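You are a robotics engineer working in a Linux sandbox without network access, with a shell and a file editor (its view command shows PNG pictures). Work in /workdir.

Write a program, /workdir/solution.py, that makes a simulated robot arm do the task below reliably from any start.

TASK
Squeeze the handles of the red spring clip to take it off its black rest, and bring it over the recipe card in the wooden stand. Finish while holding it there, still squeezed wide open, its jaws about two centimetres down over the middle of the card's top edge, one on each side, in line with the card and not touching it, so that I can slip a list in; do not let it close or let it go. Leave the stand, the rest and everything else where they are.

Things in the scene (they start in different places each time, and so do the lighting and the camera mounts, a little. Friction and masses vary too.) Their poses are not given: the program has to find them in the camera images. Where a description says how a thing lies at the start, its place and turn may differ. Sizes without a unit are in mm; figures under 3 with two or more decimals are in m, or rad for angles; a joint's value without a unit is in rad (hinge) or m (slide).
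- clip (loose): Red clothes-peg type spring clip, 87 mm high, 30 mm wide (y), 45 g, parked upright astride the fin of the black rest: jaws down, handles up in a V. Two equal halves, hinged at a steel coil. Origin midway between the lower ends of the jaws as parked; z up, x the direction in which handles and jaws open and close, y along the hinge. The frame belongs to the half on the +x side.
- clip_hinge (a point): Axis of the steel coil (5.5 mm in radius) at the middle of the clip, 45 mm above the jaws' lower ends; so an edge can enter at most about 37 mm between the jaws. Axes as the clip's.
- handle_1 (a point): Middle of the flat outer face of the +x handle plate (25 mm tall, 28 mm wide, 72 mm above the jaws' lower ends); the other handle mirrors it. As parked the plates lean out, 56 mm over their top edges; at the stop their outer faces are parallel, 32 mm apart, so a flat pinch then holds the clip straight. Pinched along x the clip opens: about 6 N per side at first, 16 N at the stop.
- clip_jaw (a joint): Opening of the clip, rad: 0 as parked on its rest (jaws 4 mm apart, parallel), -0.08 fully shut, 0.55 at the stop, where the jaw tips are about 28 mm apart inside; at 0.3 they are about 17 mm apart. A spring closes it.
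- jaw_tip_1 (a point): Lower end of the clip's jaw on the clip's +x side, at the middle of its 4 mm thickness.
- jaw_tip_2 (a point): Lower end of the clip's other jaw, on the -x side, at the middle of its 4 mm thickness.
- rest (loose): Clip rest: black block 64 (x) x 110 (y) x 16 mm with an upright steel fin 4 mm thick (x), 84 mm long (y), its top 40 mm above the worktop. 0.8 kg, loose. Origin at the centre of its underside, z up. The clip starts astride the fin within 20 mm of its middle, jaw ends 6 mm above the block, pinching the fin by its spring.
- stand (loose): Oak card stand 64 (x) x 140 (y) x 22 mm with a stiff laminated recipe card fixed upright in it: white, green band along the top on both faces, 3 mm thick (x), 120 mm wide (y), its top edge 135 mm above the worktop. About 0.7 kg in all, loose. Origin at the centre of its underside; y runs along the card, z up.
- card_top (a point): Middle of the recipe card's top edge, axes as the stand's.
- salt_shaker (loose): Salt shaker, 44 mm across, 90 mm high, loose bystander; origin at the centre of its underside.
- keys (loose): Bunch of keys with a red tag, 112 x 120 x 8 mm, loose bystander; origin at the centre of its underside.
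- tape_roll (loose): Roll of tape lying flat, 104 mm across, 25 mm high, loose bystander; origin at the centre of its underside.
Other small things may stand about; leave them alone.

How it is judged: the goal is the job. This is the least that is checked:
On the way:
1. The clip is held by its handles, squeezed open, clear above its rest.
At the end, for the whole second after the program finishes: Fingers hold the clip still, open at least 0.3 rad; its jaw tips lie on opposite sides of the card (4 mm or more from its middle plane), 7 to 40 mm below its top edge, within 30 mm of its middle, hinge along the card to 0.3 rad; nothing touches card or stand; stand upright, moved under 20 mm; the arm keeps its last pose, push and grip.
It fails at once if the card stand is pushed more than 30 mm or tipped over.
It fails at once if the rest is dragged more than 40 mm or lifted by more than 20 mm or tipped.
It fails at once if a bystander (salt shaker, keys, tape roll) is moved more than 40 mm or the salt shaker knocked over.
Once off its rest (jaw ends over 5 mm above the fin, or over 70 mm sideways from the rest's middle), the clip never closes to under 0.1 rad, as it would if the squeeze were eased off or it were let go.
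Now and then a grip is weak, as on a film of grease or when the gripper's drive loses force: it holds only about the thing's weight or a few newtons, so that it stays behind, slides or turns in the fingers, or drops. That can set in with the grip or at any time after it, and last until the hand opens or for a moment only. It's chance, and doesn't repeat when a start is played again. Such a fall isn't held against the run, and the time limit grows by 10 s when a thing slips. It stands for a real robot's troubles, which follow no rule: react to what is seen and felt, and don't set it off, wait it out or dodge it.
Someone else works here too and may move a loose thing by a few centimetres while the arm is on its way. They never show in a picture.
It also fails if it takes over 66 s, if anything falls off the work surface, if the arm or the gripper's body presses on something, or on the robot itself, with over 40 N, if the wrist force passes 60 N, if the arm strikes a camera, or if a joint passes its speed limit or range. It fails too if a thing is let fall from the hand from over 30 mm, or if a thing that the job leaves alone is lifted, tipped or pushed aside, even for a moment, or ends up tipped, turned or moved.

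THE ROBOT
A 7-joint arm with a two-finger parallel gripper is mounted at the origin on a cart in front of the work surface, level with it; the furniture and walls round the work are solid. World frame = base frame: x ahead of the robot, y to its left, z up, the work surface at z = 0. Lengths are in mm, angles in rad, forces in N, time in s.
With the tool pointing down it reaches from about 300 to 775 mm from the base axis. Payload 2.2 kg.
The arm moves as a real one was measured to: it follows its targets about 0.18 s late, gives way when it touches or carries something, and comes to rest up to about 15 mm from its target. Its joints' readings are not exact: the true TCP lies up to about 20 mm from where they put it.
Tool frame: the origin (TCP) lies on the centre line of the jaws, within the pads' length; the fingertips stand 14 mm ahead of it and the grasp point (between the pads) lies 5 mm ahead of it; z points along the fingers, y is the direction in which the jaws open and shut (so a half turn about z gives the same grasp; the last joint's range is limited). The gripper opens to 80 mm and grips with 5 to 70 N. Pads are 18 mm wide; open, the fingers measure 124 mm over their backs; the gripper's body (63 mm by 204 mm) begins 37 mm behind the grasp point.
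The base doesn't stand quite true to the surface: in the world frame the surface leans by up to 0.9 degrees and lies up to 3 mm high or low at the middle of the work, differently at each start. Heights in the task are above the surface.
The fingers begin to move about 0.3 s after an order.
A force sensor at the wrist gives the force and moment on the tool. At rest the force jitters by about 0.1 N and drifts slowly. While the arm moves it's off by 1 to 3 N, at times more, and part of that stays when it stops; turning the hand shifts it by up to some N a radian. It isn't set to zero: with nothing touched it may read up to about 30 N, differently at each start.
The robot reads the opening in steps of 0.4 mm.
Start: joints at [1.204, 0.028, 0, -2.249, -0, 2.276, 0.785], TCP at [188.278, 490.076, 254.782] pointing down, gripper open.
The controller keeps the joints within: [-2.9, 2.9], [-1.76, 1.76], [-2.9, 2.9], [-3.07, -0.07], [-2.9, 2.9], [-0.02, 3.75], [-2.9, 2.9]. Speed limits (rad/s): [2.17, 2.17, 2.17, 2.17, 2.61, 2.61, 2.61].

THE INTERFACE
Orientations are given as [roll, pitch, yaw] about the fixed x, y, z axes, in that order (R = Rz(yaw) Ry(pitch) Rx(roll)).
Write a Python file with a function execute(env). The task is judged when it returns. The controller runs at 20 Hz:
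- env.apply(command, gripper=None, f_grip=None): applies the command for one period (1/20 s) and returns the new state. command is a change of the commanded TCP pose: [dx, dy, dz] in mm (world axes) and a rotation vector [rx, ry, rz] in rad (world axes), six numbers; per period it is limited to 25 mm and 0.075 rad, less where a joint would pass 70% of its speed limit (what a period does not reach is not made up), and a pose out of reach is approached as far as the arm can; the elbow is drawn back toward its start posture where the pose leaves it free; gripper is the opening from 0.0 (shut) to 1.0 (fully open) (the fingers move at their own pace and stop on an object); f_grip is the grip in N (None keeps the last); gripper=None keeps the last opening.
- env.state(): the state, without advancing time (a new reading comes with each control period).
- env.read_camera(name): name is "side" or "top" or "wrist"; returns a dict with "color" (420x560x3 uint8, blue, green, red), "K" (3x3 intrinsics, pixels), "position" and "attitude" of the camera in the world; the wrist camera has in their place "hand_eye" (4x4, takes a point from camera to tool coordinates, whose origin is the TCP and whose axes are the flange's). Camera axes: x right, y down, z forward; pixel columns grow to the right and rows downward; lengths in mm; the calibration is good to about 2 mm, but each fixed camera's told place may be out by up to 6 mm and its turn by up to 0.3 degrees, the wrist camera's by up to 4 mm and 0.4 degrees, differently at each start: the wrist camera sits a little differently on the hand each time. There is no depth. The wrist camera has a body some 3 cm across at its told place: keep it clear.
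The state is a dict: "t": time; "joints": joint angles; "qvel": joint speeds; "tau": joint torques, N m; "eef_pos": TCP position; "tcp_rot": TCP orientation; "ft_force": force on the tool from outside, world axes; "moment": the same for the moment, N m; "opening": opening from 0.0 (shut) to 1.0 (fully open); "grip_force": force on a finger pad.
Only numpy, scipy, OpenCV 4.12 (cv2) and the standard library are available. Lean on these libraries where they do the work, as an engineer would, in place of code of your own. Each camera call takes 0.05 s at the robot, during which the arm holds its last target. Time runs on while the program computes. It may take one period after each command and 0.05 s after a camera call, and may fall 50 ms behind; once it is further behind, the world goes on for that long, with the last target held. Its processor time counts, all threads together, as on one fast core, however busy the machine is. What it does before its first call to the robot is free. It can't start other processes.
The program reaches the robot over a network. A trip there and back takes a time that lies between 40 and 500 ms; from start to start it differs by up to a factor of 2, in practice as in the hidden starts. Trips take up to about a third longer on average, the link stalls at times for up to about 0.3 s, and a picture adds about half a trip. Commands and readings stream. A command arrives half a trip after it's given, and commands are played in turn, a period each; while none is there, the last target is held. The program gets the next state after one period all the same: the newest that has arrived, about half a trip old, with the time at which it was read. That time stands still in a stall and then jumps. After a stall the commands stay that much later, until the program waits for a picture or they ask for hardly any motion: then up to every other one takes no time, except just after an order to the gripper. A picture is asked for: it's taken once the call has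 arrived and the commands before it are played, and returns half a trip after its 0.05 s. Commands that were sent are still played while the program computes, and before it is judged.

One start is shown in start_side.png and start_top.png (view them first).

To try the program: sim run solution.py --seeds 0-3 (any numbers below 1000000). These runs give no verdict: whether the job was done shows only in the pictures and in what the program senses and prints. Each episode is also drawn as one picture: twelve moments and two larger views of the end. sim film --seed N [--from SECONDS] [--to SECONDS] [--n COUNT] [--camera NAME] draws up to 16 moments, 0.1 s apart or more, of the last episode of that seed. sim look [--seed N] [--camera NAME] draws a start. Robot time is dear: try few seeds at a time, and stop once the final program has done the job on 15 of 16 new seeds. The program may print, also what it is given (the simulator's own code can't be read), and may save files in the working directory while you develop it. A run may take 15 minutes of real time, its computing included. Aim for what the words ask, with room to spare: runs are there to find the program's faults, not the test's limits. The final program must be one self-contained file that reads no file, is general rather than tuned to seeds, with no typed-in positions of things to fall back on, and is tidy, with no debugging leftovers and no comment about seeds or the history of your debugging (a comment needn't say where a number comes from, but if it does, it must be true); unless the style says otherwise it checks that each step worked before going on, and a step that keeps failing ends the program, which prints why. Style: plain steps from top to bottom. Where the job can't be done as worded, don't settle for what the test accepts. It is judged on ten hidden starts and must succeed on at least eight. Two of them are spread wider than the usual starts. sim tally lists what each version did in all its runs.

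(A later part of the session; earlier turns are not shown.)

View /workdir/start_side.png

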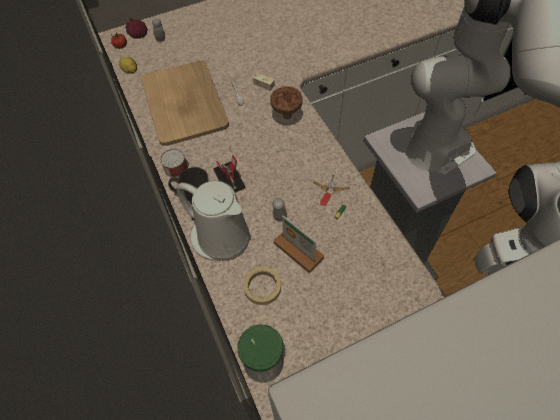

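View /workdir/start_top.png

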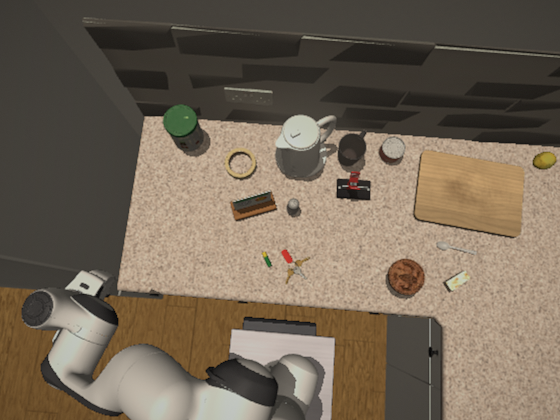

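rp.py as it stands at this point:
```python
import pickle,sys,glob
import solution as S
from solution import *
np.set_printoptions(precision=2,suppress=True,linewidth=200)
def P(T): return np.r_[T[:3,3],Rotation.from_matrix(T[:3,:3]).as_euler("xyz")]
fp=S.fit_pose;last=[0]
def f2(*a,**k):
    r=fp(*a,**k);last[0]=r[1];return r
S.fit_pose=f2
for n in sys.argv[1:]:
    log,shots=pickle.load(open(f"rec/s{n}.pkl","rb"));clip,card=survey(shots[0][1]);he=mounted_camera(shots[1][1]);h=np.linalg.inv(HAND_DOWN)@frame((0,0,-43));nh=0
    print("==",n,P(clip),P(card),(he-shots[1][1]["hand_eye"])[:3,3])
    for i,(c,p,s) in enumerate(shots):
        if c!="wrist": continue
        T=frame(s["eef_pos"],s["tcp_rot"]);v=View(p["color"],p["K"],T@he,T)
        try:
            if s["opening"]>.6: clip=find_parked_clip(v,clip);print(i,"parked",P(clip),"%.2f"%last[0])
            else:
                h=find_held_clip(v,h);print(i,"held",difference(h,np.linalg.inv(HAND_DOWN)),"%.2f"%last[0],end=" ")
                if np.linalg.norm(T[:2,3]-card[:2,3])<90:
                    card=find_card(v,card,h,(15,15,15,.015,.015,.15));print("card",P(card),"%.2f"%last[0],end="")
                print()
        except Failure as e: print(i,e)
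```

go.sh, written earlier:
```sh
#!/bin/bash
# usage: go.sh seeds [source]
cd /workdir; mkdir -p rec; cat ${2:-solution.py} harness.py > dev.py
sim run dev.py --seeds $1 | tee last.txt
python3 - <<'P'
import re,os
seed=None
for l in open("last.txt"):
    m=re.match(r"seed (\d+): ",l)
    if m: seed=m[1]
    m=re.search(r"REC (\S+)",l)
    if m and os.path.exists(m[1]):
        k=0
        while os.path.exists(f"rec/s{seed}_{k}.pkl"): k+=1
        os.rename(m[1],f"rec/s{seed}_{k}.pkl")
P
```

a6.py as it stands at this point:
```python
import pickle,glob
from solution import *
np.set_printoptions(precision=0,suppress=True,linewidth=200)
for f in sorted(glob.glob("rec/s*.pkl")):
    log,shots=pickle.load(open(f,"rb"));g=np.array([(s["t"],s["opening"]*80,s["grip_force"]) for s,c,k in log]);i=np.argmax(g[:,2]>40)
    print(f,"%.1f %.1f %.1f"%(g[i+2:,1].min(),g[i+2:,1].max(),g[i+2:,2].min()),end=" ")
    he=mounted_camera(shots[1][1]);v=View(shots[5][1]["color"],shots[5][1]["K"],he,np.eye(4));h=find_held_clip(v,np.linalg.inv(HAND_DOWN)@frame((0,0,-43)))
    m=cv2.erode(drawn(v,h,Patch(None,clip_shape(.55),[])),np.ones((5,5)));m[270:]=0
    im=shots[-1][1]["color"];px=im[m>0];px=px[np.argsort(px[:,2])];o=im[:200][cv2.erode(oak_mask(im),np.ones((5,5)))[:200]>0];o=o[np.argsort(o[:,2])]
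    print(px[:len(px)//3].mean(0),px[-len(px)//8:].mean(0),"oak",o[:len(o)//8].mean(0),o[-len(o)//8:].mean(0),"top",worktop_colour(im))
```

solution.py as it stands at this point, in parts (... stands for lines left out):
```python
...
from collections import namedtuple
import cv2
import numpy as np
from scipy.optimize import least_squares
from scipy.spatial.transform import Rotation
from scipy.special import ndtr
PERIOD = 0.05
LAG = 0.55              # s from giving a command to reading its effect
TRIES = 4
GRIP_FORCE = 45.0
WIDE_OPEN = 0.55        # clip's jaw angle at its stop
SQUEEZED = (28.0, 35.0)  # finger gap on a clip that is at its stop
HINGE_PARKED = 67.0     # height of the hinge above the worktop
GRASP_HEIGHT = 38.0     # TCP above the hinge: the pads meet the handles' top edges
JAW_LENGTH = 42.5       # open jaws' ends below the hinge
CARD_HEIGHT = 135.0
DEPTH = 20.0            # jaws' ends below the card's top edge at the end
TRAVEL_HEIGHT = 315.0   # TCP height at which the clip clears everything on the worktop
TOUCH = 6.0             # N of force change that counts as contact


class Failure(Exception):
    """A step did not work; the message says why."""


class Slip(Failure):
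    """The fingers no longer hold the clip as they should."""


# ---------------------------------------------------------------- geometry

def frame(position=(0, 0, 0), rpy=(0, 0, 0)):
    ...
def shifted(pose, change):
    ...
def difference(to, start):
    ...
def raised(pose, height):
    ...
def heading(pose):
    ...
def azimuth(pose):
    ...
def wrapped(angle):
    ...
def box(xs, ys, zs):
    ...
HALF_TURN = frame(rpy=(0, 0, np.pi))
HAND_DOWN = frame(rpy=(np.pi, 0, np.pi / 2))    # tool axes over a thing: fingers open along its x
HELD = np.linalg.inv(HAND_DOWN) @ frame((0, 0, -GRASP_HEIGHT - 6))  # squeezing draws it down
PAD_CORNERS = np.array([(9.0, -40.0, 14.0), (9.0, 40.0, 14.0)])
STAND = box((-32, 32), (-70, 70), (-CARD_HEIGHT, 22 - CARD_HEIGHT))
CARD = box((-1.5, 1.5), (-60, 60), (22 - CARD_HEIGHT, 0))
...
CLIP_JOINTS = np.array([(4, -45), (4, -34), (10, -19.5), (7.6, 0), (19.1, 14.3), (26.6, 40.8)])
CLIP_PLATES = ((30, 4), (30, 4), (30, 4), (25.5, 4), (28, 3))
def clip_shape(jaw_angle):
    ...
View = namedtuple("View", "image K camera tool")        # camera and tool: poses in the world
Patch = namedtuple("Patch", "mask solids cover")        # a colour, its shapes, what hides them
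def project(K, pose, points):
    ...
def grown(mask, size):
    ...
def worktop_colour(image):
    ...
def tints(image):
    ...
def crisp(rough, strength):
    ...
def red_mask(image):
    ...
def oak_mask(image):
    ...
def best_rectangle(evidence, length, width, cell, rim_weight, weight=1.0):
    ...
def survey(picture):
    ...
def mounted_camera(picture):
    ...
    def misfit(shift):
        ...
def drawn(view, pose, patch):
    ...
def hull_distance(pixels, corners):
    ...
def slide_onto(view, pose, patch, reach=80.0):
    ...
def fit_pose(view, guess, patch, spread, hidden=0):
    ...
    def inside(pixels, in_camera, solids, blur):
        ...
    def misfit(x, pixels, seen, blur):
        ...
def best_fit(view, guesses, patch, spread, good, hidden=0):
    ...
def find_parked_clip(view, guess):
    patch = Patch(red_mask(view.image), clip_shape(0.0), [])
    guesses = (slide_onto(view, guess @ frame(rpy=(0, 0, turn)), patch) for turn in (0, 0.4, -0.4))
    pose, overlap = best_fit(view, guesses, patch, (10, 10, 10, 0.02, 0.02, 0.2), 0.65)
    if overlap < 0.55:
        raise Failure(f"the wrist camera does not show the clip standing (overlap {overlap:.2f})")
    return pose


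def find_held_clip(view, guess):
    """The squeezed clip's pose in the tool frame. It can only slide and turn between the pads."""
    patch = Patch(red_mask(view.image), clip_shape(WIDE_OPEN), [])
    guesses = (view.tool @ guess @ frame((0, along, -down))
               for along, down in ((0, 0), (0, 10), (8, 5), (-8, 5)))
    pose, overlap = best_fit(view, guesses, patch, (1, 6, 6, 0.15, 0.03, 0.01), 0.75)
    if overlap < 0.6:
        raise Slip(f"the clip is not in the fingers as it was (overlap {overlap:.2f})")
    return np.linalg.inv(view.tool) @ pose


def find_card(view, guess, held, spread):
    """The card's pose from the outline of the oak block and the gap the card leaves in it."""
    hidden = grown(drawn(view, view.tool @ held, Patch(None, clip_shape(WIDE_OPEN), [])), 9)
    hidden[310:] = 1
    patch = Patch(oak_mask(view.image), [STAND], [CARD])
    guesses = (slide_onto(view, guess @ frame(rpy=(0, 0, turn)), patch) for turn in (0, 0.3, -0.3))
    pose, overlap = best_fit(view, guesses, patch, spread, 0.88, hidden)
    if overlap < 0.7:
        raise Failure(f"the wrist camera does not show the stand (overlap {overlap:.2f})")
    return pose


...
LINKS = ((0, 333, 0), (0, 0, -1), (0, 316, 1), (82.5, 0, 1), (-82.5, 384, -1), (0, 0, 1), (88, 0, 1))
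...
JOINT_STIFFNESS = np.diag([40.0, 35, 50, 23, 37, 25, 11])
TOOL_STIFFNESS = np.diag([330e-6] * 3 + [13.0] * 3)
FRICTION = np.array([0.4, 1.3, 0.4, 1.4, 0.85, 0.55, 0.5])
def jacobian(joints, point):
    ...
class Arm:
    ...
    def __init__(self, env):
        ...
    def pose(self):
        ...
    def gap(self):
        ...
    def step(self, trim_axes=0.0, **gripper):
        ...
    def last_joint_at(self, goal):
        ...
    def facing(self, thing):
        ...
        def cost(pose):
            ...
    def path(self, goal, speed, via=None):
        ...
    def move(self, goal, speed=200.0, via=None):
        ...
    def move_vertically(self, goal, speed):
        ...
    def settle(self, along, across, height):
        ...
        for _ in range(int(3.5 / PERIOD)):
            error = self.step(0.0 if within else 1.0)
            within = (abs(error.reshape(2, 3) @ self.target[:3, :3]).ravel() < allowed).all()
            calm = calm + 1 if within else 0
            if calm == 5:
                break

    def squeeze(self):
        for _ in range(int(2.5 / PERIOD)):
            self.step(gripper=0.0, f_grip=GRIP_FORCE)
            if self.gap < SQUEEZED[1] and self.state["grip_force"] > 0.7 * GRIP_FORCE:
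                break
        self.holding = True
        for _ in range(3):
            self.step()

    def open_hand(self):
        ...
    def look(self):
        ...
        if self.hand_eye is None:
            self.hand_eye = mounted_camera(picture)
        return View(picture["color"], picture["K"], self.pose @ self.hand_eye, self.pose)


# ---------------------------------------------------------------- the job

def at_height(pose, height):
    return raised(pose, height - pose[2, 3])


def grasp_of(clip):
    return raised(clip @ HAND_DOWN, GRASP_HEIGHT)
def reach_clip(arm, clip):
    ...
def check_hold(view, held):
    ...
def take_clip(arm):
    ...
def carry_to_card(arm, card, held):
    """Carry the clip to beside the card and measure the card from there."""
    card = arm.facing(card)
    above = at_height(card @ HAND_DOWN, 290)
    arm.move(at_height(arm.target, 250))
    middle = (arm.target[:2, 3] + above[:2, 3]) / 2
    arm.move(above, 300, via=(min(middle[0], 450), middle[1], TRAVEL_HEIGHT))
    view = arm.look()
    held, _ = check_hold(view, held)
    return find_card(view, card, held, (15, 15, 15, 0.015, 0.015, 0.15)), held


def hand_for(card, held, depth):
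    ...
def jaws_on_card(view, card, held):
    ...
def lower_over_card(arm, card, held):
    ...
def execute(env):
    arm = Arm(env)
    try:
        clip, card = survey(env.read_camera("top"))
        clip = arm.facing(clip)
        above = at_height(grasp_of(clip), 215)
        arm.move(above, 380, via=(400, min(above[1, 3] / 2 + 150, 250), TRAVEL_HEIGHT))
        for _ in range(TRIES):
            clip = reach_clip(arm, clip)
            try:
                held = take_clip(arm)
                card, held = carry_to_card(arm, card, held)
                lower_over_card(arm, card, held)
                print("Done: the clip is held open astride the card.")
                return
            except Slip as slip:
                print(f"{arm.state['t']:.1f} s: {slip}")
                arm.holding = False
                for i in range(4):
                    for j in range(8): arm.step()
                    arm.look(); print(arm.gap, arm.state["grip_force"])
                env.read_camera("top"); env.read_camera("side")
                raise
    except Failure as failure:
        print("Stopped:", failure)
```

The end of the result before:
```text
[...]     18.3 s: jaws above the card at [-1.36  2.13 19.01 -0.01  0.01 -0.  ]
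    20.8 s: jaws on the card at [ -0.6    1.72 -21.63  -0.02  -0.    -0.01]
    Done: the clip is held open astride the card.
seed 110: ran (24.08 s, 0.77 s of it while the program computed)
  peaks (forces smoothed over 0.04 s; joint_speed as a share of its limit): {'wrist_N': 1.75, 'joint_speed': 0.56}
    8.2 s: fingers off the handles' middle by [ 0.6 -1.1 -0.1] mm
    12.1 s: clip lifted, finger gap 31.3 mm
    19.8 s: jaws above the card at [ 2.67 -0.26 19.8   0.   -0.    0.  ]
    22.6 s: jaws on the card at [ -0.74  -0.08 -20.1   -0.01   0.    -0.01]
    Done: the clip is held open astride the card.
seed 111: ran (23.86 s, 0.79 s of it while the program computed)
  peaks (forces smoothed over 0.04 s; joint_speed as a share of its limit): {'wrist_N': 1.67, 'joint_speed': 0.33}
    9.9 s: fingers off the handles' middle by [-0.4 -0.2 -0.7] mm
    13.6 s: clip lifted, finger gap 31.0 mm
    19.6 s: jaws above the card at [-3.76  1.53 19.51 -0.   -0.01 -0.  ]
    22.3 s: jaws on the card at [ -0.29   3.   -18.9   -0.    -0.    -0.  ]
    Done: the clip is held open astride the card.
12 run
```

```bash
cd /workdir; python3 - <<'E'
s=open("solution.py").read()
a=s.index("def find_held_clip");b=s.index("def find_card")
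s=s[:a]+'''def find_held_clip(view, guess, jaw_angle=WIDE_OPEN):
    """The clip's pose in the tool frame. It can only slide and turn between the pads."""
    patch = Patch(red_mask(view.image), clip_shape(jaw_angle), [])
    guesses = (view.tool @ guess @ frame((0, along, -down))
               for along, down in ((0, 0), (0, 10), (8, 5), (-8, 5)))
    pose, overlap = best_fit(view, guesses, patch, (1, 6, 6, 0.15, 0.03, 0.01), 0.75)
    if overlap < 0.6:
        raise Slip(f"the clip is not in the fingers as it should be (overlap {overlap:.2f})")
    return np.linalg.inv(view.tool) @ pose


'''+s[b:]
s=s.replace('''raise Failure(f"the wrist camera does not show the clip standing''','''raise Unseen(f"the wrist camera does not show the clip upright''').replace('''raise Failure(f"the wrist camera does not show the stand''','''raise Unseen(f"the wrist camera does not show the stand''')
s=s.replace('''class Slip(Failure):''','''class Unseen(Failure):
    """A thing is not in the picture where it was expected."""


class Slip(Failure):''')
s=s.replace('''    def squeeze(self):''','''    def halt(self):
        """Stop where the commands already sent will leave the arm."""
        self.holding = False
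        self.move(self.target)

    def squeeze(self):''')
a=s.index("def at_height")
s=s[:a]+'''def report(arm, text):
    print(f"{arm.state['t']:.1f} s: {text}")


def at_height(pose, height):
    return raised(pose, height - pose[2, 3])


def distance(a, b):
    """Between two poses, over the worktop."""
    return np.linalg.norm(a[:2, 3] - b[:2, 3])


def grasp_of(clip):
    return clip @ frame((0, 0, GRASP_HEIGHT)) @ HAND_DOWN


def hand_for(card, held, depth):
    """The tool pose that has the jaws' ends `depth` below the card's top edge."""
    return card @ frame((0, 0, JAW_LENGTH - depth)) @ np.linalg.inv(held)


def travel(arm, goal):
    """Rise, then cross to `goal` on an arc that keeps away from the back of the worktop."""
    arm.move(at_height(arm.target, max(arm.target[2, 3], TRAVEL_HEIGHT - 50)))
    middle = (arm.target[:2, 3] + goal[:2, 3]) / 2
    arm.move(goal, 300, via=(min(middle[0], 450), middle[1], TRAVEL_HEIGHT + 20))


def search(arm, find):
    """Apply `find` to a wrist picture, backing off for a wider view if it sees nothing."""
    for _ in range(2):
        try:
            return find(arm.look())
        except Unseen as unseen:
            report(arm, unseen)
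            arm.move(raised(arm.target, 25))
    return find(arm.look())


def reach_clip(arm, clip):
    """From above it, put the open fingers on either side of the handles. Returns its pose."""
    clip = search(arm, lambda view: find_parked_clip(view, clip))
    for _ in range(TRIES):
        arm.move(raised(grasp_of(clip), 45))
        arm.settle(4, 3, 6)
        expected, clip = clip, search(arm, lambda view: find_parked_clip(view, clip))
        if distance(clip, expected) > 6:
            report(arm, "the clip is not where it was")
            continue
        if not arm.move_vertically(grasp_of(clip), 60):
            report(arm, "touched something on the way down to the clip")
            continue
        arm.settle(2.5, 1.5, 1.5)
        clip = search(arm, lambda view: find_parked_clip(view, clip))
        error = (np.linalg.inv(grasp_of(clip)) @ arm.pose)[:3, 3]
        report(arm, f"fingers beside the handles, off by {error.round(1)} mm")
        if (abs(error) < (5, 3, 4)).all():
            return clip
        arm.move(raised(arm.target, 45))
    raise Failure("could not line the fingers up with the handles")


def check_hold(view, held):
    """The clip's pose in the hand, and whether it has shifted since it was `held`."""
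    now = find_held_clip(view, held)
    along, _, down = (now - HELD)[:3, 3]
    if down > 9 or abs(along) > 12:
        raise Slip("the clip has slid to the edge of the pads")
    change = difference(now, held)
    return now, np.linalg.norm(change[:3]) > 2.0 or np.linalg.norm(change[3:]) > 0.05


def take_clip(arm):
    """Squeeze the clip and lift it clear. Returns its pose in the tool frame."""
    arm.squeeze()
    held, _ = check_hold(arm.look(), HELD)
    if not arm.move_vertically(raised(arm.target, 45), 70):
        raise Slip("the clip caught on something as it was lifted")
    held, slid = check_hold(arm.look(), held)
    if slid:
        raise Slip("the clip slid as it was lifted")
    report(arm, f"clip lifted, finger gap {arm.gap:.1f} mm")
    return held


def carry_to_card(arm, card, held):
    """Carry the clip to well above the card. Returns the card's pose and the clip's."""
    card = arm.facing(card)
    travel(arm, at_height(card @ HAND_DOWN, TRAVEL_HEIGHT))

    def find(view):
        now, _ = check_hold(view, held)
        return find_card(view, card, now, (15, 15, 15, 0.015, 0.015, 0.15)), now

    return search(arm, find)


def measure_jaws(arm, card, held):
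    """Look again. Returns both poses, the jaws' ends in the card's frame, and if the clip slid."""
    view = arm.look()
    held, slid = check_hold(view, held)
    card = find_card(view, card, held, (5, 5, 1.5, 0.01, 0.01, 0.1))
    jaws = np.linalg.inv(card) @ view.tool @ held @ frame((0, 0, -JAW_LENGTH))
    offset = difference(jaws, np.eye(4))
    report(arm, "jaws {:.1f} mm across, {:.1f} along, {:.1f} above the card's top, "
                "turned {:.2f} rad".format(*offset[[0, 1, 2, 5]]))
    return card, held, offset, slid


def lower_over_card(arm, card, held):
    """Line the jaws up just above the card, then lower them on either side of it."""
    for _ in range(TRIES):
        arm.move(hand_for(card, held, -DEPTH))
        arm.settle(4, 2, 5)
        card, held, offset, _ = measure_jaws(arm, card, held)
        if (abs(offset[[0, 1, 5]]) > (4, 10, 0.1)).any():
            continue
        for _ in range(TRIES):
            if not arm.move_vertically(hand_for(card, held, DEPTH), 45):
                report(arm, "touched something on the way down over the card")
                break
            arm.settle(3, 1.5, 2)
            card, held, offset, slid = measure_jaws(arm, card, held)
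            error = abs(offset + (0, 0, DEPTH, 0, 0, 0))
            if (error < (2.5, 6, 4, 0.1, 0.06, 0.06)).all() and not slid:
                return
            if error[0] > 7:
                break
        arm.move(at_height(arm.target, hand_for(card, held, -DEPTH)[2, 3]))
    raise Failure("could not line the jaws up with the card")


def put_back(arm, seat):
    """Set a badly held clip down where it was parked. Returns where it will stand."""
    jaw_angle = np.clip(WIDE_OPEN - (arm.gap - 32) / 44, -0.08, WIDE_OPEN)
    if distance(arm.target, grasp_of(seat)) > 10:
        travel(arm, raised(grasp_of(seat), 130))
    held = find_held_clip(arm.look(), HELD, jaw_angle)
    if (arm.pose @ held)[2, 3] > seat[2, 3] + 15:       # the jaws have left the fin
        if jaw_angle < 0.2:                             # too shut for it: stand on the block
            seat = seat @ frame((23, 0, -5))
        arm.move(raised(seat @ np.linalg.inv(held), 35))
        arm.settle(3, 1.5, 4)
    if not arm.move_vertically(raised(seat @ np.linalg.inv(held), -2), 40):
        raise Failure("the grip is bad and the clip will not go back on its rest")
    return seat


def recover(arm, seat, card):
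    """After a slip, get the empty hand above the clip again. Returns its likely pose."""
    arm.halt()
    if arm.gap > 15:
        clip = put_back(arm, seat)
    else:                                               # it stayed on the fin or fell on the card
        clip = min(seat, raised(card, 6), key=lambda pose: distance(pose, arm.target))
    arm.open_hand()
    above = raised(grasp_of(arm.facing(clip)), 100)
    if distance(arm.target, above) > 40:
        travel(arm, above)
    else:
        arm.move(at_height(arm.target, above[2, 3]))
    return clip


def execute(env):
    arm = Arm(env)
    try:
        clip, card = survey(env.read_camera("top"))
        clip = arm.facing(clip)
        above = raised(grasp_of(clip), 110)
        arm.move(above, 380, via=(400, min(above[1, 3] / 2 + 150, 250), TRAVEL_HEIGHT + 20))
        seat = reach_clip(arm, clip)
        for tries_left in reversed(range(TRIES)):
            try:
                held = take_clip(arm)
                card, held = carry_to_card(arm, card, held)
                lower_over_card(arm, card, held)
                report(arm, "done, the clip is held open astride the card")
                return
            except Slip as slip:
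                if not tries_left:
                    raise
                report(arm, slip)
            reach_clip(arm, recover(arm, seat, card))
    except Failure as failure:
        report(arm, f"stopped: {failure}")
'''
s=s.replace("TRAVEL_HEIGHT = 315.0   # TCP height at which the clip clears everything on the worktop","TRAVEL_HEIGHT = 295.0   # TCP height for crossing the worktop")
s=s.replace("    above = raised(grasp_of(arm.facing(clip)), 100)\n","    clip = min(clip, clip @ HALF_TURN, key=lambda pose: abs(wrapped(heading(grasp_of(pose)) - heading(arm.target))))\n    above = raised(grasp_of(clip), 100)\n") if False else s
s=s.replace('''        clip = min(seat, raised(card, 6), key=lambda pose: distance(pose, arm.target))
    arm.open_hand()
    above = raised(grasp_of(arm.facing(clip)), 100)''','''        clip = min(seat, raised(card, 6), key=lambda pose: distance(pose, arm.target))
    arm.open_hand()
    above = raised(grasp_of(clip), 100)''')
s=s.replace('''    card = arm.facing(card)
    travel(''','''    travel(''').replace('''                card, held = carry_to_card(arm, card, held)''','''                card = arm.facing(card)
                card, held = carry_to_card(arm, card, held)''')
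open("solution.py","w").write(s)
E
cat > touch.py <<'E'

_low=lower_over_card
def lower_over_card(arm,card,held):
    _low(arm,card,held)
    card,held,o,_=measure_jaws(arm,card,held)
    T=arm.target
    for name,d,n in(("down",(0,0,-1),30),):
        f0=arm.state["ft_force"]
        for i in range(n*6):
            arm.target=shifted(T,(*(card[:3,:3]@d*i/6),0,0,0));arm.step(np.array([1,1,0,1,1,1]))
            j=(np.linalg.inv(card)@arm.pose@held@frame((0,0,-JAW_LENGTH)))[:3,3];f=arm.state["ft_force"]-f0
            if i%8==0 and i>60: print(name,j,f)
            if np.linalg.norm(f)>4: print("stop",j,f);break
        arm.move(T)
E
cat solution.py touch.py > t.py; ./go.sh 12-13 t.py | grep -v -e REC -e printed
```

```bash
cd /workdir; cat > a7.py <<'E'
import pickle,glob
import solution as S
from solution import *
np.set_printoptions(precision=1,suppress=True,linewidth=200)
for f in sorted(glob.glob("rec/s1??_*.pkl")):
    log,shots=pickle.load(open(f,"rb"));g=np.array([(s["t"],s["opening"]*80,s["grip_force"]) for s,c,k in log]);i=np.argmax(g[:,2]>40)
    print(f,"%.1f %.1f %.1f"%(g[i+2:,1].min(),g[i+2:,1].max(),g[i+2:,2].min()),[(mounted_camera(p)-p["hand_eye"])[:3,3] for n,p,s in shots[1:4]])
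E
python3 a7.py; python3 rp.py $(ls rec | grep -E '^s1.._' | sed 's/^s//;s/.pkl//') | cut -c1-150
```

```text
seed 12: ran (34.08 s, 0.44 s of it while the program computed)
  peaks (forces smoothed over 0.04 s; joint_speed as a share of its limit): {'wrist_N': 4.38, 'joint_speed': 0.56}
    9.8 s: fingers beside the handles, off by [-0.9 -1.2 -0. ] mm
    13.7 s: clip lifted, finger gap 31.0 mm
    21.7 s: jaws -0.8 mm across, -5.2 along, 20.1 above the card's top, turned 0.00 rad
    24.4 s: jaws 1.2 mm across, 1.2 along, -18.9 above the card's top, turned -0.02 rad
    25.0 s: jaws 1.7 mm across, 2.2 along, -18.8 above the card's top, turned -0.02 rad
    down [  0.922   1.312 -26.868] [-0.233 -0.134  0.383]
    down [  1.149   1.023 -28.225] [-0.029  0.066  0.106]
    down [  1.333   0.781 -29.519] [-0.078  0.179  0.298]
    down [  1.324   0.606 -30.861] [-0.764  0.101  0.172]
    down [  1.285   0.436 -31.701] [-0.652  0.046  0.475]
    down [  1.303   0.375 -31.732] [-0.817  0.244  0.999]
    down [  1.322   0.315 -31.794] [-1.107  0.351  1.669]
    down [  1.35    0.279 -31.888] [-1.436  0.583  2.693]
    down [  1.346   0.232 -31.92 ] [-1.579  0.61   3.428]
    stop [  1.363   0.233 -31.924] [-1.793  0.609  3.812]
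    32.5 s: done, the clip is held open astride the card
seed 13: ran (29.56 s, 0.36 s of it while the program computed)
  peaks (forces smoothed over 0.04 s; joint_speed as a share of its limit): {'wrist_N': 4.71, 'joint_speed': 0.34}
    7.7 s: fingers beside the handles, off by [-0.  -0.1  1.9] mm
    11.2 s: clip lifted, finger gap 31.0 mm
    18.5 s: jaws 0.7 mm across, 2.8 along, 18.5 above the card's top, turned -0.01 rad
    21.1 s: jaws -0.6 mm across, 0.8 along, -21.2 above the card's top, turned -0.00 rad
    21.5 s: jaws -0.9 mm across, 0.4 along, -20.8 above the card's top, turned 0.00 rad
    down [  1.305   0.902 -28.64 ] [-0.119  0.069 -0.448]
    down [  0.784   1.178 -29.908] [-0.143  0.02  -0.099]
    down [ -0.007   1.252 -31.209] [ 0.216 -0.088 -0.084]
    down [ -0.08    1.576 -32.227] [-0.027  0.581  0.632]
    down [ -0.063   1.911 -32.26 ] [-0.208  0.666  0.8  ]
    down [  0.01    2.007 -32.369] [-0.776  0.776  2.475]
    stop [  0.026   2.013 -32.49 ] [-1.288  1.184  3.721]
    27.9 s: done, the clip is held open astride the card
seed 12 drawn, picture: /workdir/pics/film_28_12.png
seed 13 drawn, picture: /workdir/pics/film_28_13.png
2 run
```

```text
rec/s100_0.pkl 31.0 31.0 44.7 [array([ 3.3, -0.6,  1. ]), array([ 3.1, -0.7,  1.3]), array([ 3.1, -0.7,  1.3])]
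rec/s101_0.pkl 31.0 31.0 44.9 [array([ 2.2, -1.3,  2. ]), array([ 2.4, -1.5,  1.8]), array([ 2.2, -1.3,  2. ])]
rec/s102_0.pkl 31.0 31.0 44.8 [array([-0.8, -0.5, -3.1]), array([-0.7, -0.5, -3. ]), array([-0.6, -0.5, -3. ])]
rec/s103_0.pkl 31.0 31.0 44.8 [array([ 2.4, -3.1,  0.3]), array([ 2.2, -2.9,  0.6]), array([ 2.4, -2.8,  0.3])]
rec/s104_0.pkl 31.3 31.3 44.5 [array([ 2.7, -0.1,  1.5]), array([ 2.7, -0.1,  1.5]), array([ 2.7, -0.1,  1.5])]
rec/s105_0.pkl 31.3 31.3 44.4 [array([-0. , -4.4,  1.2]), array([-0.2, -4.7,  1.2]), array([ 0. , -4.6,  0.9])]
rec/s106_0.pkl 31.0 31.0 44.9 [array([ 0.3, -1.7,  1.7]), array([ 0.3, -1.7,  1.7]), array([ 0.5, -1.7,  1.8])]
rec/s107_0.pkl 31.0 31.0 44.9 [array([ 1. , -2.1, -0.9]), array([ 1. , -2.1, -0.9]), array([ 1. , -2.1, -0.9])]
rec/s108_0.pkl 31.0 31.0 44.4 [array([ 3.7, -0.7, -1.5]), array([ 3.6, -0.7, -1.5]), array([ 3.6, -0.7, -1.5])]
rec/s109_0.pkl 31.0 31.0 44.6 [array([-0.1, -4.5,  0.9]), array([-0.1, -4.5,  0.9]), array([-0.1, -4.5,  0.9])]
rec/s110_0.pkl 31.3 31.3 44.7 [array([ 2.9, -1.2,  2.6]), array([ 2.9, -1.2,  2.6]), array([ 3.1, -1.1,  2.3])]
rec/s111_0.pkl 31.0 31.0 45.0 [array([ 2. , -1.8,  0.9]), array([ 2.1, -1.8,  0.9]), array([ 2.1, -1.8,  0.9])]
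== 100_0 [ 552.   -242.     67.      0.      0.      0.39] [624.   122.   135.     0.     0.    -1.18] [ 3.31 -0.58  0.98]
1 parked [ 570.08 -264.35   71.57   -0.03   -0.01    0.32] 0.70
2 parked [ 568.15 -266.94   76.9    -0.05    0.01    0.33] 0.82
3 parked [ 568.71 -263.92   75.39   -0.04   -0.      0.33] 0.89
4 held [-4.93 -1.27 45.57  0.03 -0.01 -0.  ] 0.86 
5 held [-4.73 -1.28 45.67  0.04 -0.01 -0.01] 0.85 
6 held [-4.96 -1.37 45.85  0.04 -0.01  0.  ] 0.85 card [638.04 121.73 136.16   0.01  -0.01  -1.16] 0.94
7 held [-5.05 -1.38 45.93  0.04 -0.    0.  ] 0.85 card [635.59 123.49 137.16   0.01  -0.02  -1.17] 0.95
8 held [-4.75 -1.41 45.75  0.04 -0.    0.  ] 0.85 card [636.6  125.18 134.23  -0.    -0.02  -1.17] 0.96
== 101_0 [476.   162.    67.     0.     0.    -1.57] [ 524.   -214.    135.      0.      0.     -0.52] [ 2.24 -1.34  2.04]
1 parked [501.53 161.64  67.52   0.05  -0.01  -1.62] 0.71
2 parked [500.71 161.02  70.55   0.05  -0.    -1.61] 0.84
3 parked [499.99 161.    70.36   0.05  -0.01  -1.62] 0.85
4 held [-3.14 -0.26 43.83  0.   -0.01  0.  ] 0.85 
5 held [-3.25 -0.26 44.07  0.01 -0.    0.  ] 0.84 
6 held [-3.5  -0.23 44.25  0.01 -0.01  0.  ] 0.83 card [ 534.67 -233.08  135.93   -0.     -0.03   -0.42] 0.95
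7 held [-3.5  -0.18 44.34  0.01 -0.01  0.  ] 0.84 card [ 532.49 -231.69  136.82   -0.     -0.05   -0.41] 0.97
8 held [-3.28 -0.2  44.34  0.01 -0.01  0.  ] 0.84 card [ 533.99 -229.05  133.1    -0.02   -0.05   -0.42] 0.95
== 102_0 [ 552.   -186.     67.      0.      0.      0.65] [472.   226.   135.     0.     0.     0.13] [-0.8  -0.49 -3.08]
1 parked [ 546.75 -191.69   67.14   -0.03   -0.      0.66] 0.72
2 parked [ 546.56 -190.83   69.65   -0.04   -0.      0.67] 0.85
3 parked [ 546.76 -190.52   70.99   -0.04   -0.01    0.67] 0.86
4 held [-2.68 -0.62 42.74  0.01 -0.01  0.  ] 0.85 
5 held [-2.89 -0.71 42.64  0.01 -0.01  0.01] 0.85 
6 held [-3.05 -0.81 42.86  0.01 -0.01  0.01] 0.84 card [479.05 218.37 136.26  -0.    -0.02   0.11] 0.96
7 held [-2.87 -0.79 42.88  0.01 -0.02  0.01] 0.84 card [476.33 220.45 137.44  -0.01  -0.04   0.11] 0.97
8 held [-3.03 -0.81 42.86  0.01 -0.02  0.01] 0.85 card [476.61 220.51 136.67   0.01  -0.03   0.12] 0.95
== 103_0 [468.   262.    67.     0.     0.    -0.26] [ 440.   -262.    135.      0.      0.      1.05] [ 2.42 -3.06  0.31]
1 parked [481.54 255.36  69.22   0.02  -0.03  -0.23] 0.75
2 parked [480.62 255.76  70.8    0.03  -0.03  -0.23] 0.84
3 parked [480.22 255.74  71.5    0.03  -0.04  -0.23] 0.89
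4 held [-2.5  -0.91 43.82  0.02 -0.02 -0.  ] 0.87 
5 held [-2.55 -0.95 43.82  0.02 -0.01 -0.  ] 0.86 
6 held [-3.01 -0.85 44.09  0.02 -0.01 -0.  ] 0.85 card [ 447.93 -288.75  133.13   -0.01    0.      1.09] 0.94
7 held [-2.86 -0.85 43.86  0.02 -0.01 -0.  ] 0.86 card [ 446.6  -288.27  133.44   -0.01    0.01    1.09] 0.95
8 held [-2.69 -0.89 43.97  0.02 -0.02  0.  ] 0.85 card [ 444.66 -285.98  132.96   -0.03    0.01    1.09] 0.96
== 104_0 [ 596.   -130.     67.      0.      0.     -1.57] [420.   310.   135.     0.     0.    -0.26] [ 2.65 -0.06  1.46]
1 parked [ 634.91 -146.17   71.61    0.02   -0.01   -1.59] 0.65
2 parked [ 634.16 -147.19   75.75    0.03   -0.03   -1.59] 0.88
3 parked [ 633.56 -145.71   73.64    0.03   -0.02   -1.58] 0.89
4 held [-2.97 -2.72 47.04  0.07 -0.02 -0.01] 0.84 
5 held [-3.18 -2.83 47.67  0.07 -0.01 -0.  ] 0.87 
6 held [-3.57 -2.88 47.97  0.07 -0.01 -0.  ] 0.87 card [442.13 312.06 140.24   0.01  -0.01  -0.32] 0.95
7 held [-3.47 -2.92 47.9   0.07 -0.   -0.  ] 0.88 card [440.63 311.89 140.33   0.02  -0.01  -0.32] 0.97
8 held [-3.39 -2.91 47.73  0.07 -0.01 -0.  ] 0.89 card [439.36 311.92 139.09   0.02  -0.01  -0.32] 0.96
== 105_0 [ 520.   -218.     67.      0.      0.      1.31] [496.   166.   135.     0.     0.     0.92] [-0.05 -4.42  1.23]
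1 parked [ 523.3  -238.37   75.17   -0.02    0.02    1.29] 0.82
2 parked [ 522.86 -237.46   77.1    -0.03    0.02    1.3 ] 0.89
3 parked [ 522.89 -237.23   78.36   -0.03    0.02    1.3 ] 0.86
4 held [-2.48 -0.96 43.27  0.04 -0.01 -0.  ] 0.87 
5 held [-2.48 -0.98 43.37  0.04 -0.01 -0.  ] 0.87 
6 held [-2.91 -0.86 43.6   0.04 -0.01 -0.  ] 0.85 card [507.1  146.1  138.77  -0.01  -0.02   0.89] 0.94
7 held [-2.86 -0.86 43.7   0.04 -0.02 -0.  ] 0.86 card [504.85 147.94 138.82  -0.01  -0.01   0.89] 0.96
8 held [-2.65 -0.86 43.55  0.04 -0.02 -0.01] 0.86 card [502.78 149.85 138.65  -0.02  -0.02   0.89] 0.94
== 106_0 [532.   150.    67.     0.     0.     0.52] [ 576.   -186.    135.      0.      0.      0.65] [ 0.35 -1.71  1.73]
1 parked [552.39 146.49  73.88  -0.03  -0.03   0.56] 0.70
2 parked [551.16 147.05  75.69  -0.02  -0.03   0.55] 0.80
3 parked [550.91 146.49  75.52  -0.04  -0.03   0.57] 0.83
4 held [ 0.54  0.9  45.22 -0.02 -0.01 -0.  ] 0.79 
5 held [ 0.2   0.91 45.18 -0.02  0.    0.  ] 0.82 
6 held [-0.23  0.88 45.18 -0.02  0.01  0.  ] 0.85 card [ 587.52 -198.17  136.57   -0.01   -0.03    0.71] 0.97
7 held [-0.2   0.84 45.19 -0.02  0.01  0.  ] 0.84 card [ 587.27 -197.42  138.27   -0.01   -0.02    0.71] 0.96
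8 held [-0.08  0.87 45.07 -0.02  0.01  0.  ] 0.85 card [ 585.35 -196.    136.19   -0.03   -0.02    0.7 ] 0.95
== 107_0 [ 460.   -274.     67.      0.      0.      0.52] [444.   150.   135.     0.     0.     1.44] [ 0.99 -2.05 -0.94]
1 parked [ 473.02 -293.1    72.75   -0.04   -0.      0.57] 0.70
2 parked [ 472.27 -293.11   76.31   -0.05   -0.      0.58] 0.79
3 parked [ 471.75 -292.32   75.78   -0.05   -0.      0.57] 0.86
4 held [-3.79  0.15 44.49  0.01 -0.02  0.  ] 0.85 
5 held [-3.72  0.11 44.68  0.01 -0.01  0.01] 0.84 
6 held [-4.03  0.18 44.94  0.01 -0.02  0.  ] 0.83 card [461.63 153.94 134.74  -0.     0.01   1.45] 0.96
7 held [-4.05  0.19 44.9   0.01 -0.02 -0.  ] 0.83 card [459.48 153.69 134.99  -0.01  -0.01   1.46] 0.97
8 held [-3.93  0.16 44.9   0.01 -0.02 -0.  ] 0.84 card [455.95 154.15 133.01  -0.03  -0.01   1.45] 0.95
== 108_0 [ 604.   -302.     67.      0.      0.     -0.92] [468.   226.   135.     0.     0.     1.44] [ 3.68 -0.75 -1.48]
1 parked [ 609.37 -311.89   75.97    0.02   -0.03   -0.88] 0.74
2 parked [ 609.23 -310.1    76.81    0.04   -0.03   -0.89] 0.82
3 parked [ 609.28 -310.35   77.72    0.05   -0.03   -0.88] 0.88
4 held [-1.29 -1.13 43.4   0.03 -0.03 -0.01] 0.80 
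5 held [-1.4  -1.27 44.01  0.03 -0.02 -0.01] 0.81 
6 held [-2.06 -1.12 44.12  0.03 -0.02 -0.01] 0.86 card [482.59 224.33 140.17  -0.01  -0.     1.4 ] 0.95
7 held [-1.94 -1.19 44.02  0.03 -0.02 -0.01] 0.86 card [478.99 225.56 141.03  -0.02  -0.01   1.4 ] 0.97
8 held [-1.93 -1.22 43.95  0.03 -0.02 -0.  ] 0.86 card [477.8  227.31 138.25  -0.02  -0.01   1.41] 0.95
== 109_0 [448.   210.    67.     0.     0.    -1.57] [ 492.   -262.    135.      0.      0.     -0.13] [-0.1  -4.55  0.85]
1 parked [447.94 219.45  70.74   0.05  -0.01  -1.52] 0.73
2 parked [446.9  219.98  72.73   0.05  -0.01  -1.52] 0.84
3 parked [446.11 220.1   73.33   0.05  -0.02  -1.51] 0.86
4 held [-3.14 -0.48 43.05  0.02 -0.01 -0.01] 0.87 
5 held [-3.37 -0.42 43.3   0.02 -0.01 -0.01] 0.86 
6 held [-3.45 -0.42 43.61  0.02 -0.01 -0.01] 0.85 card [ 499.26 -268.59  142.31   -0.01   -0.03   -0.12] 0.97
7 held [-3.48 -0.44 43.5   0.02 -0.01 -0.01] 0.86 card [ 499.54 -265.97  143.61   -0.02   -0.03   -0.13] 0.95
8 held [-3.33 -0.43 43.54  0.02 -0.01 -0.01] 0.86 card [ 499.85 -262.72  143.14   -0.04   -0.03   -0.12] 0.94
== 110_0 [564.   230.    67.     0.     0.     0.65] [ 472.   -138.    135.      0.      0.     -0.79] [ 2.88 -1.2   2.61]
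1 parked [587.23 235.47  75.58  -0.    -0.03   0.69] 0.74
2 parked [586.74 235.3   77.9   -0.01  -0.03   0.7 ] 0.84
3 parked [585.49 235.47  77.26  -0.01  -0.03   0.69] 0.84
4 held [-0.05 -1.88 44.72  0.04 -0.01  0.  ] 0.85 
5 held [-0.13 -1.89 45.03  0.05 -0.01  0.  ] 0.85 
6 held [-0.62 -1.94 45.07  0.05 -0.01 -0.  ] 0.83 card [ 491.67 -147.2   134.64    0.     -0.03   -0.79] 0.96
7 held [-0.55 -1.94 45.16  0.05 -0.01 -0.01] 0.83 card [ 490.89 -145.92  135.15    0.01   -0.03   -0.8 ] 0.97
8 held [-0.5  -1.95 45.21  0.05 -0.01 -0.  ] 0.84 card [ 490.13 -145.94  134.11    0.02   -0.03   -0.79] 0.96
== 111_0 [ 492. -174.   67.    0.    0.    0.] [476.   102.   135.     0.     0.     0.13] [ 2.01 -1.75  0.88]
1 parked [ 502.95 -188.68   75.95   -0.04   -0.02    0.06] 0.72
2 parked [ 501.45 -188.3    78.23   -0.04   -0.02    0.06] 0.83
3 parked [ 500.86 -187.78   78.03   -0.05   -0.02    0.06] 0.85
4 held [-2.06  0.38 44.37 -0.   -0.   -0.  ] 0.83 
5 held [-2.09  0.41 44.4  -0.   -0.   -0.  ] 0.84 
6 held [-2.35  0.43 44.44 -0.   -0.   -0.  ] 0.84 card [488.37  96.98 139.07   0.    -0.02   0.11] 0.96
7 held [-2.33  0.48 44.61 -0.   -0.   -0.01] 0.84 card [486.1   98.05 139.86  -0.01  -0.03   0.11] 0.95
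8 held [-2.25  0.42 44.28 -0.   -0.   -0.01] 0.85 card [485.28 101.94 137.48  -0.02  -0.03   0.11] 0.95
```

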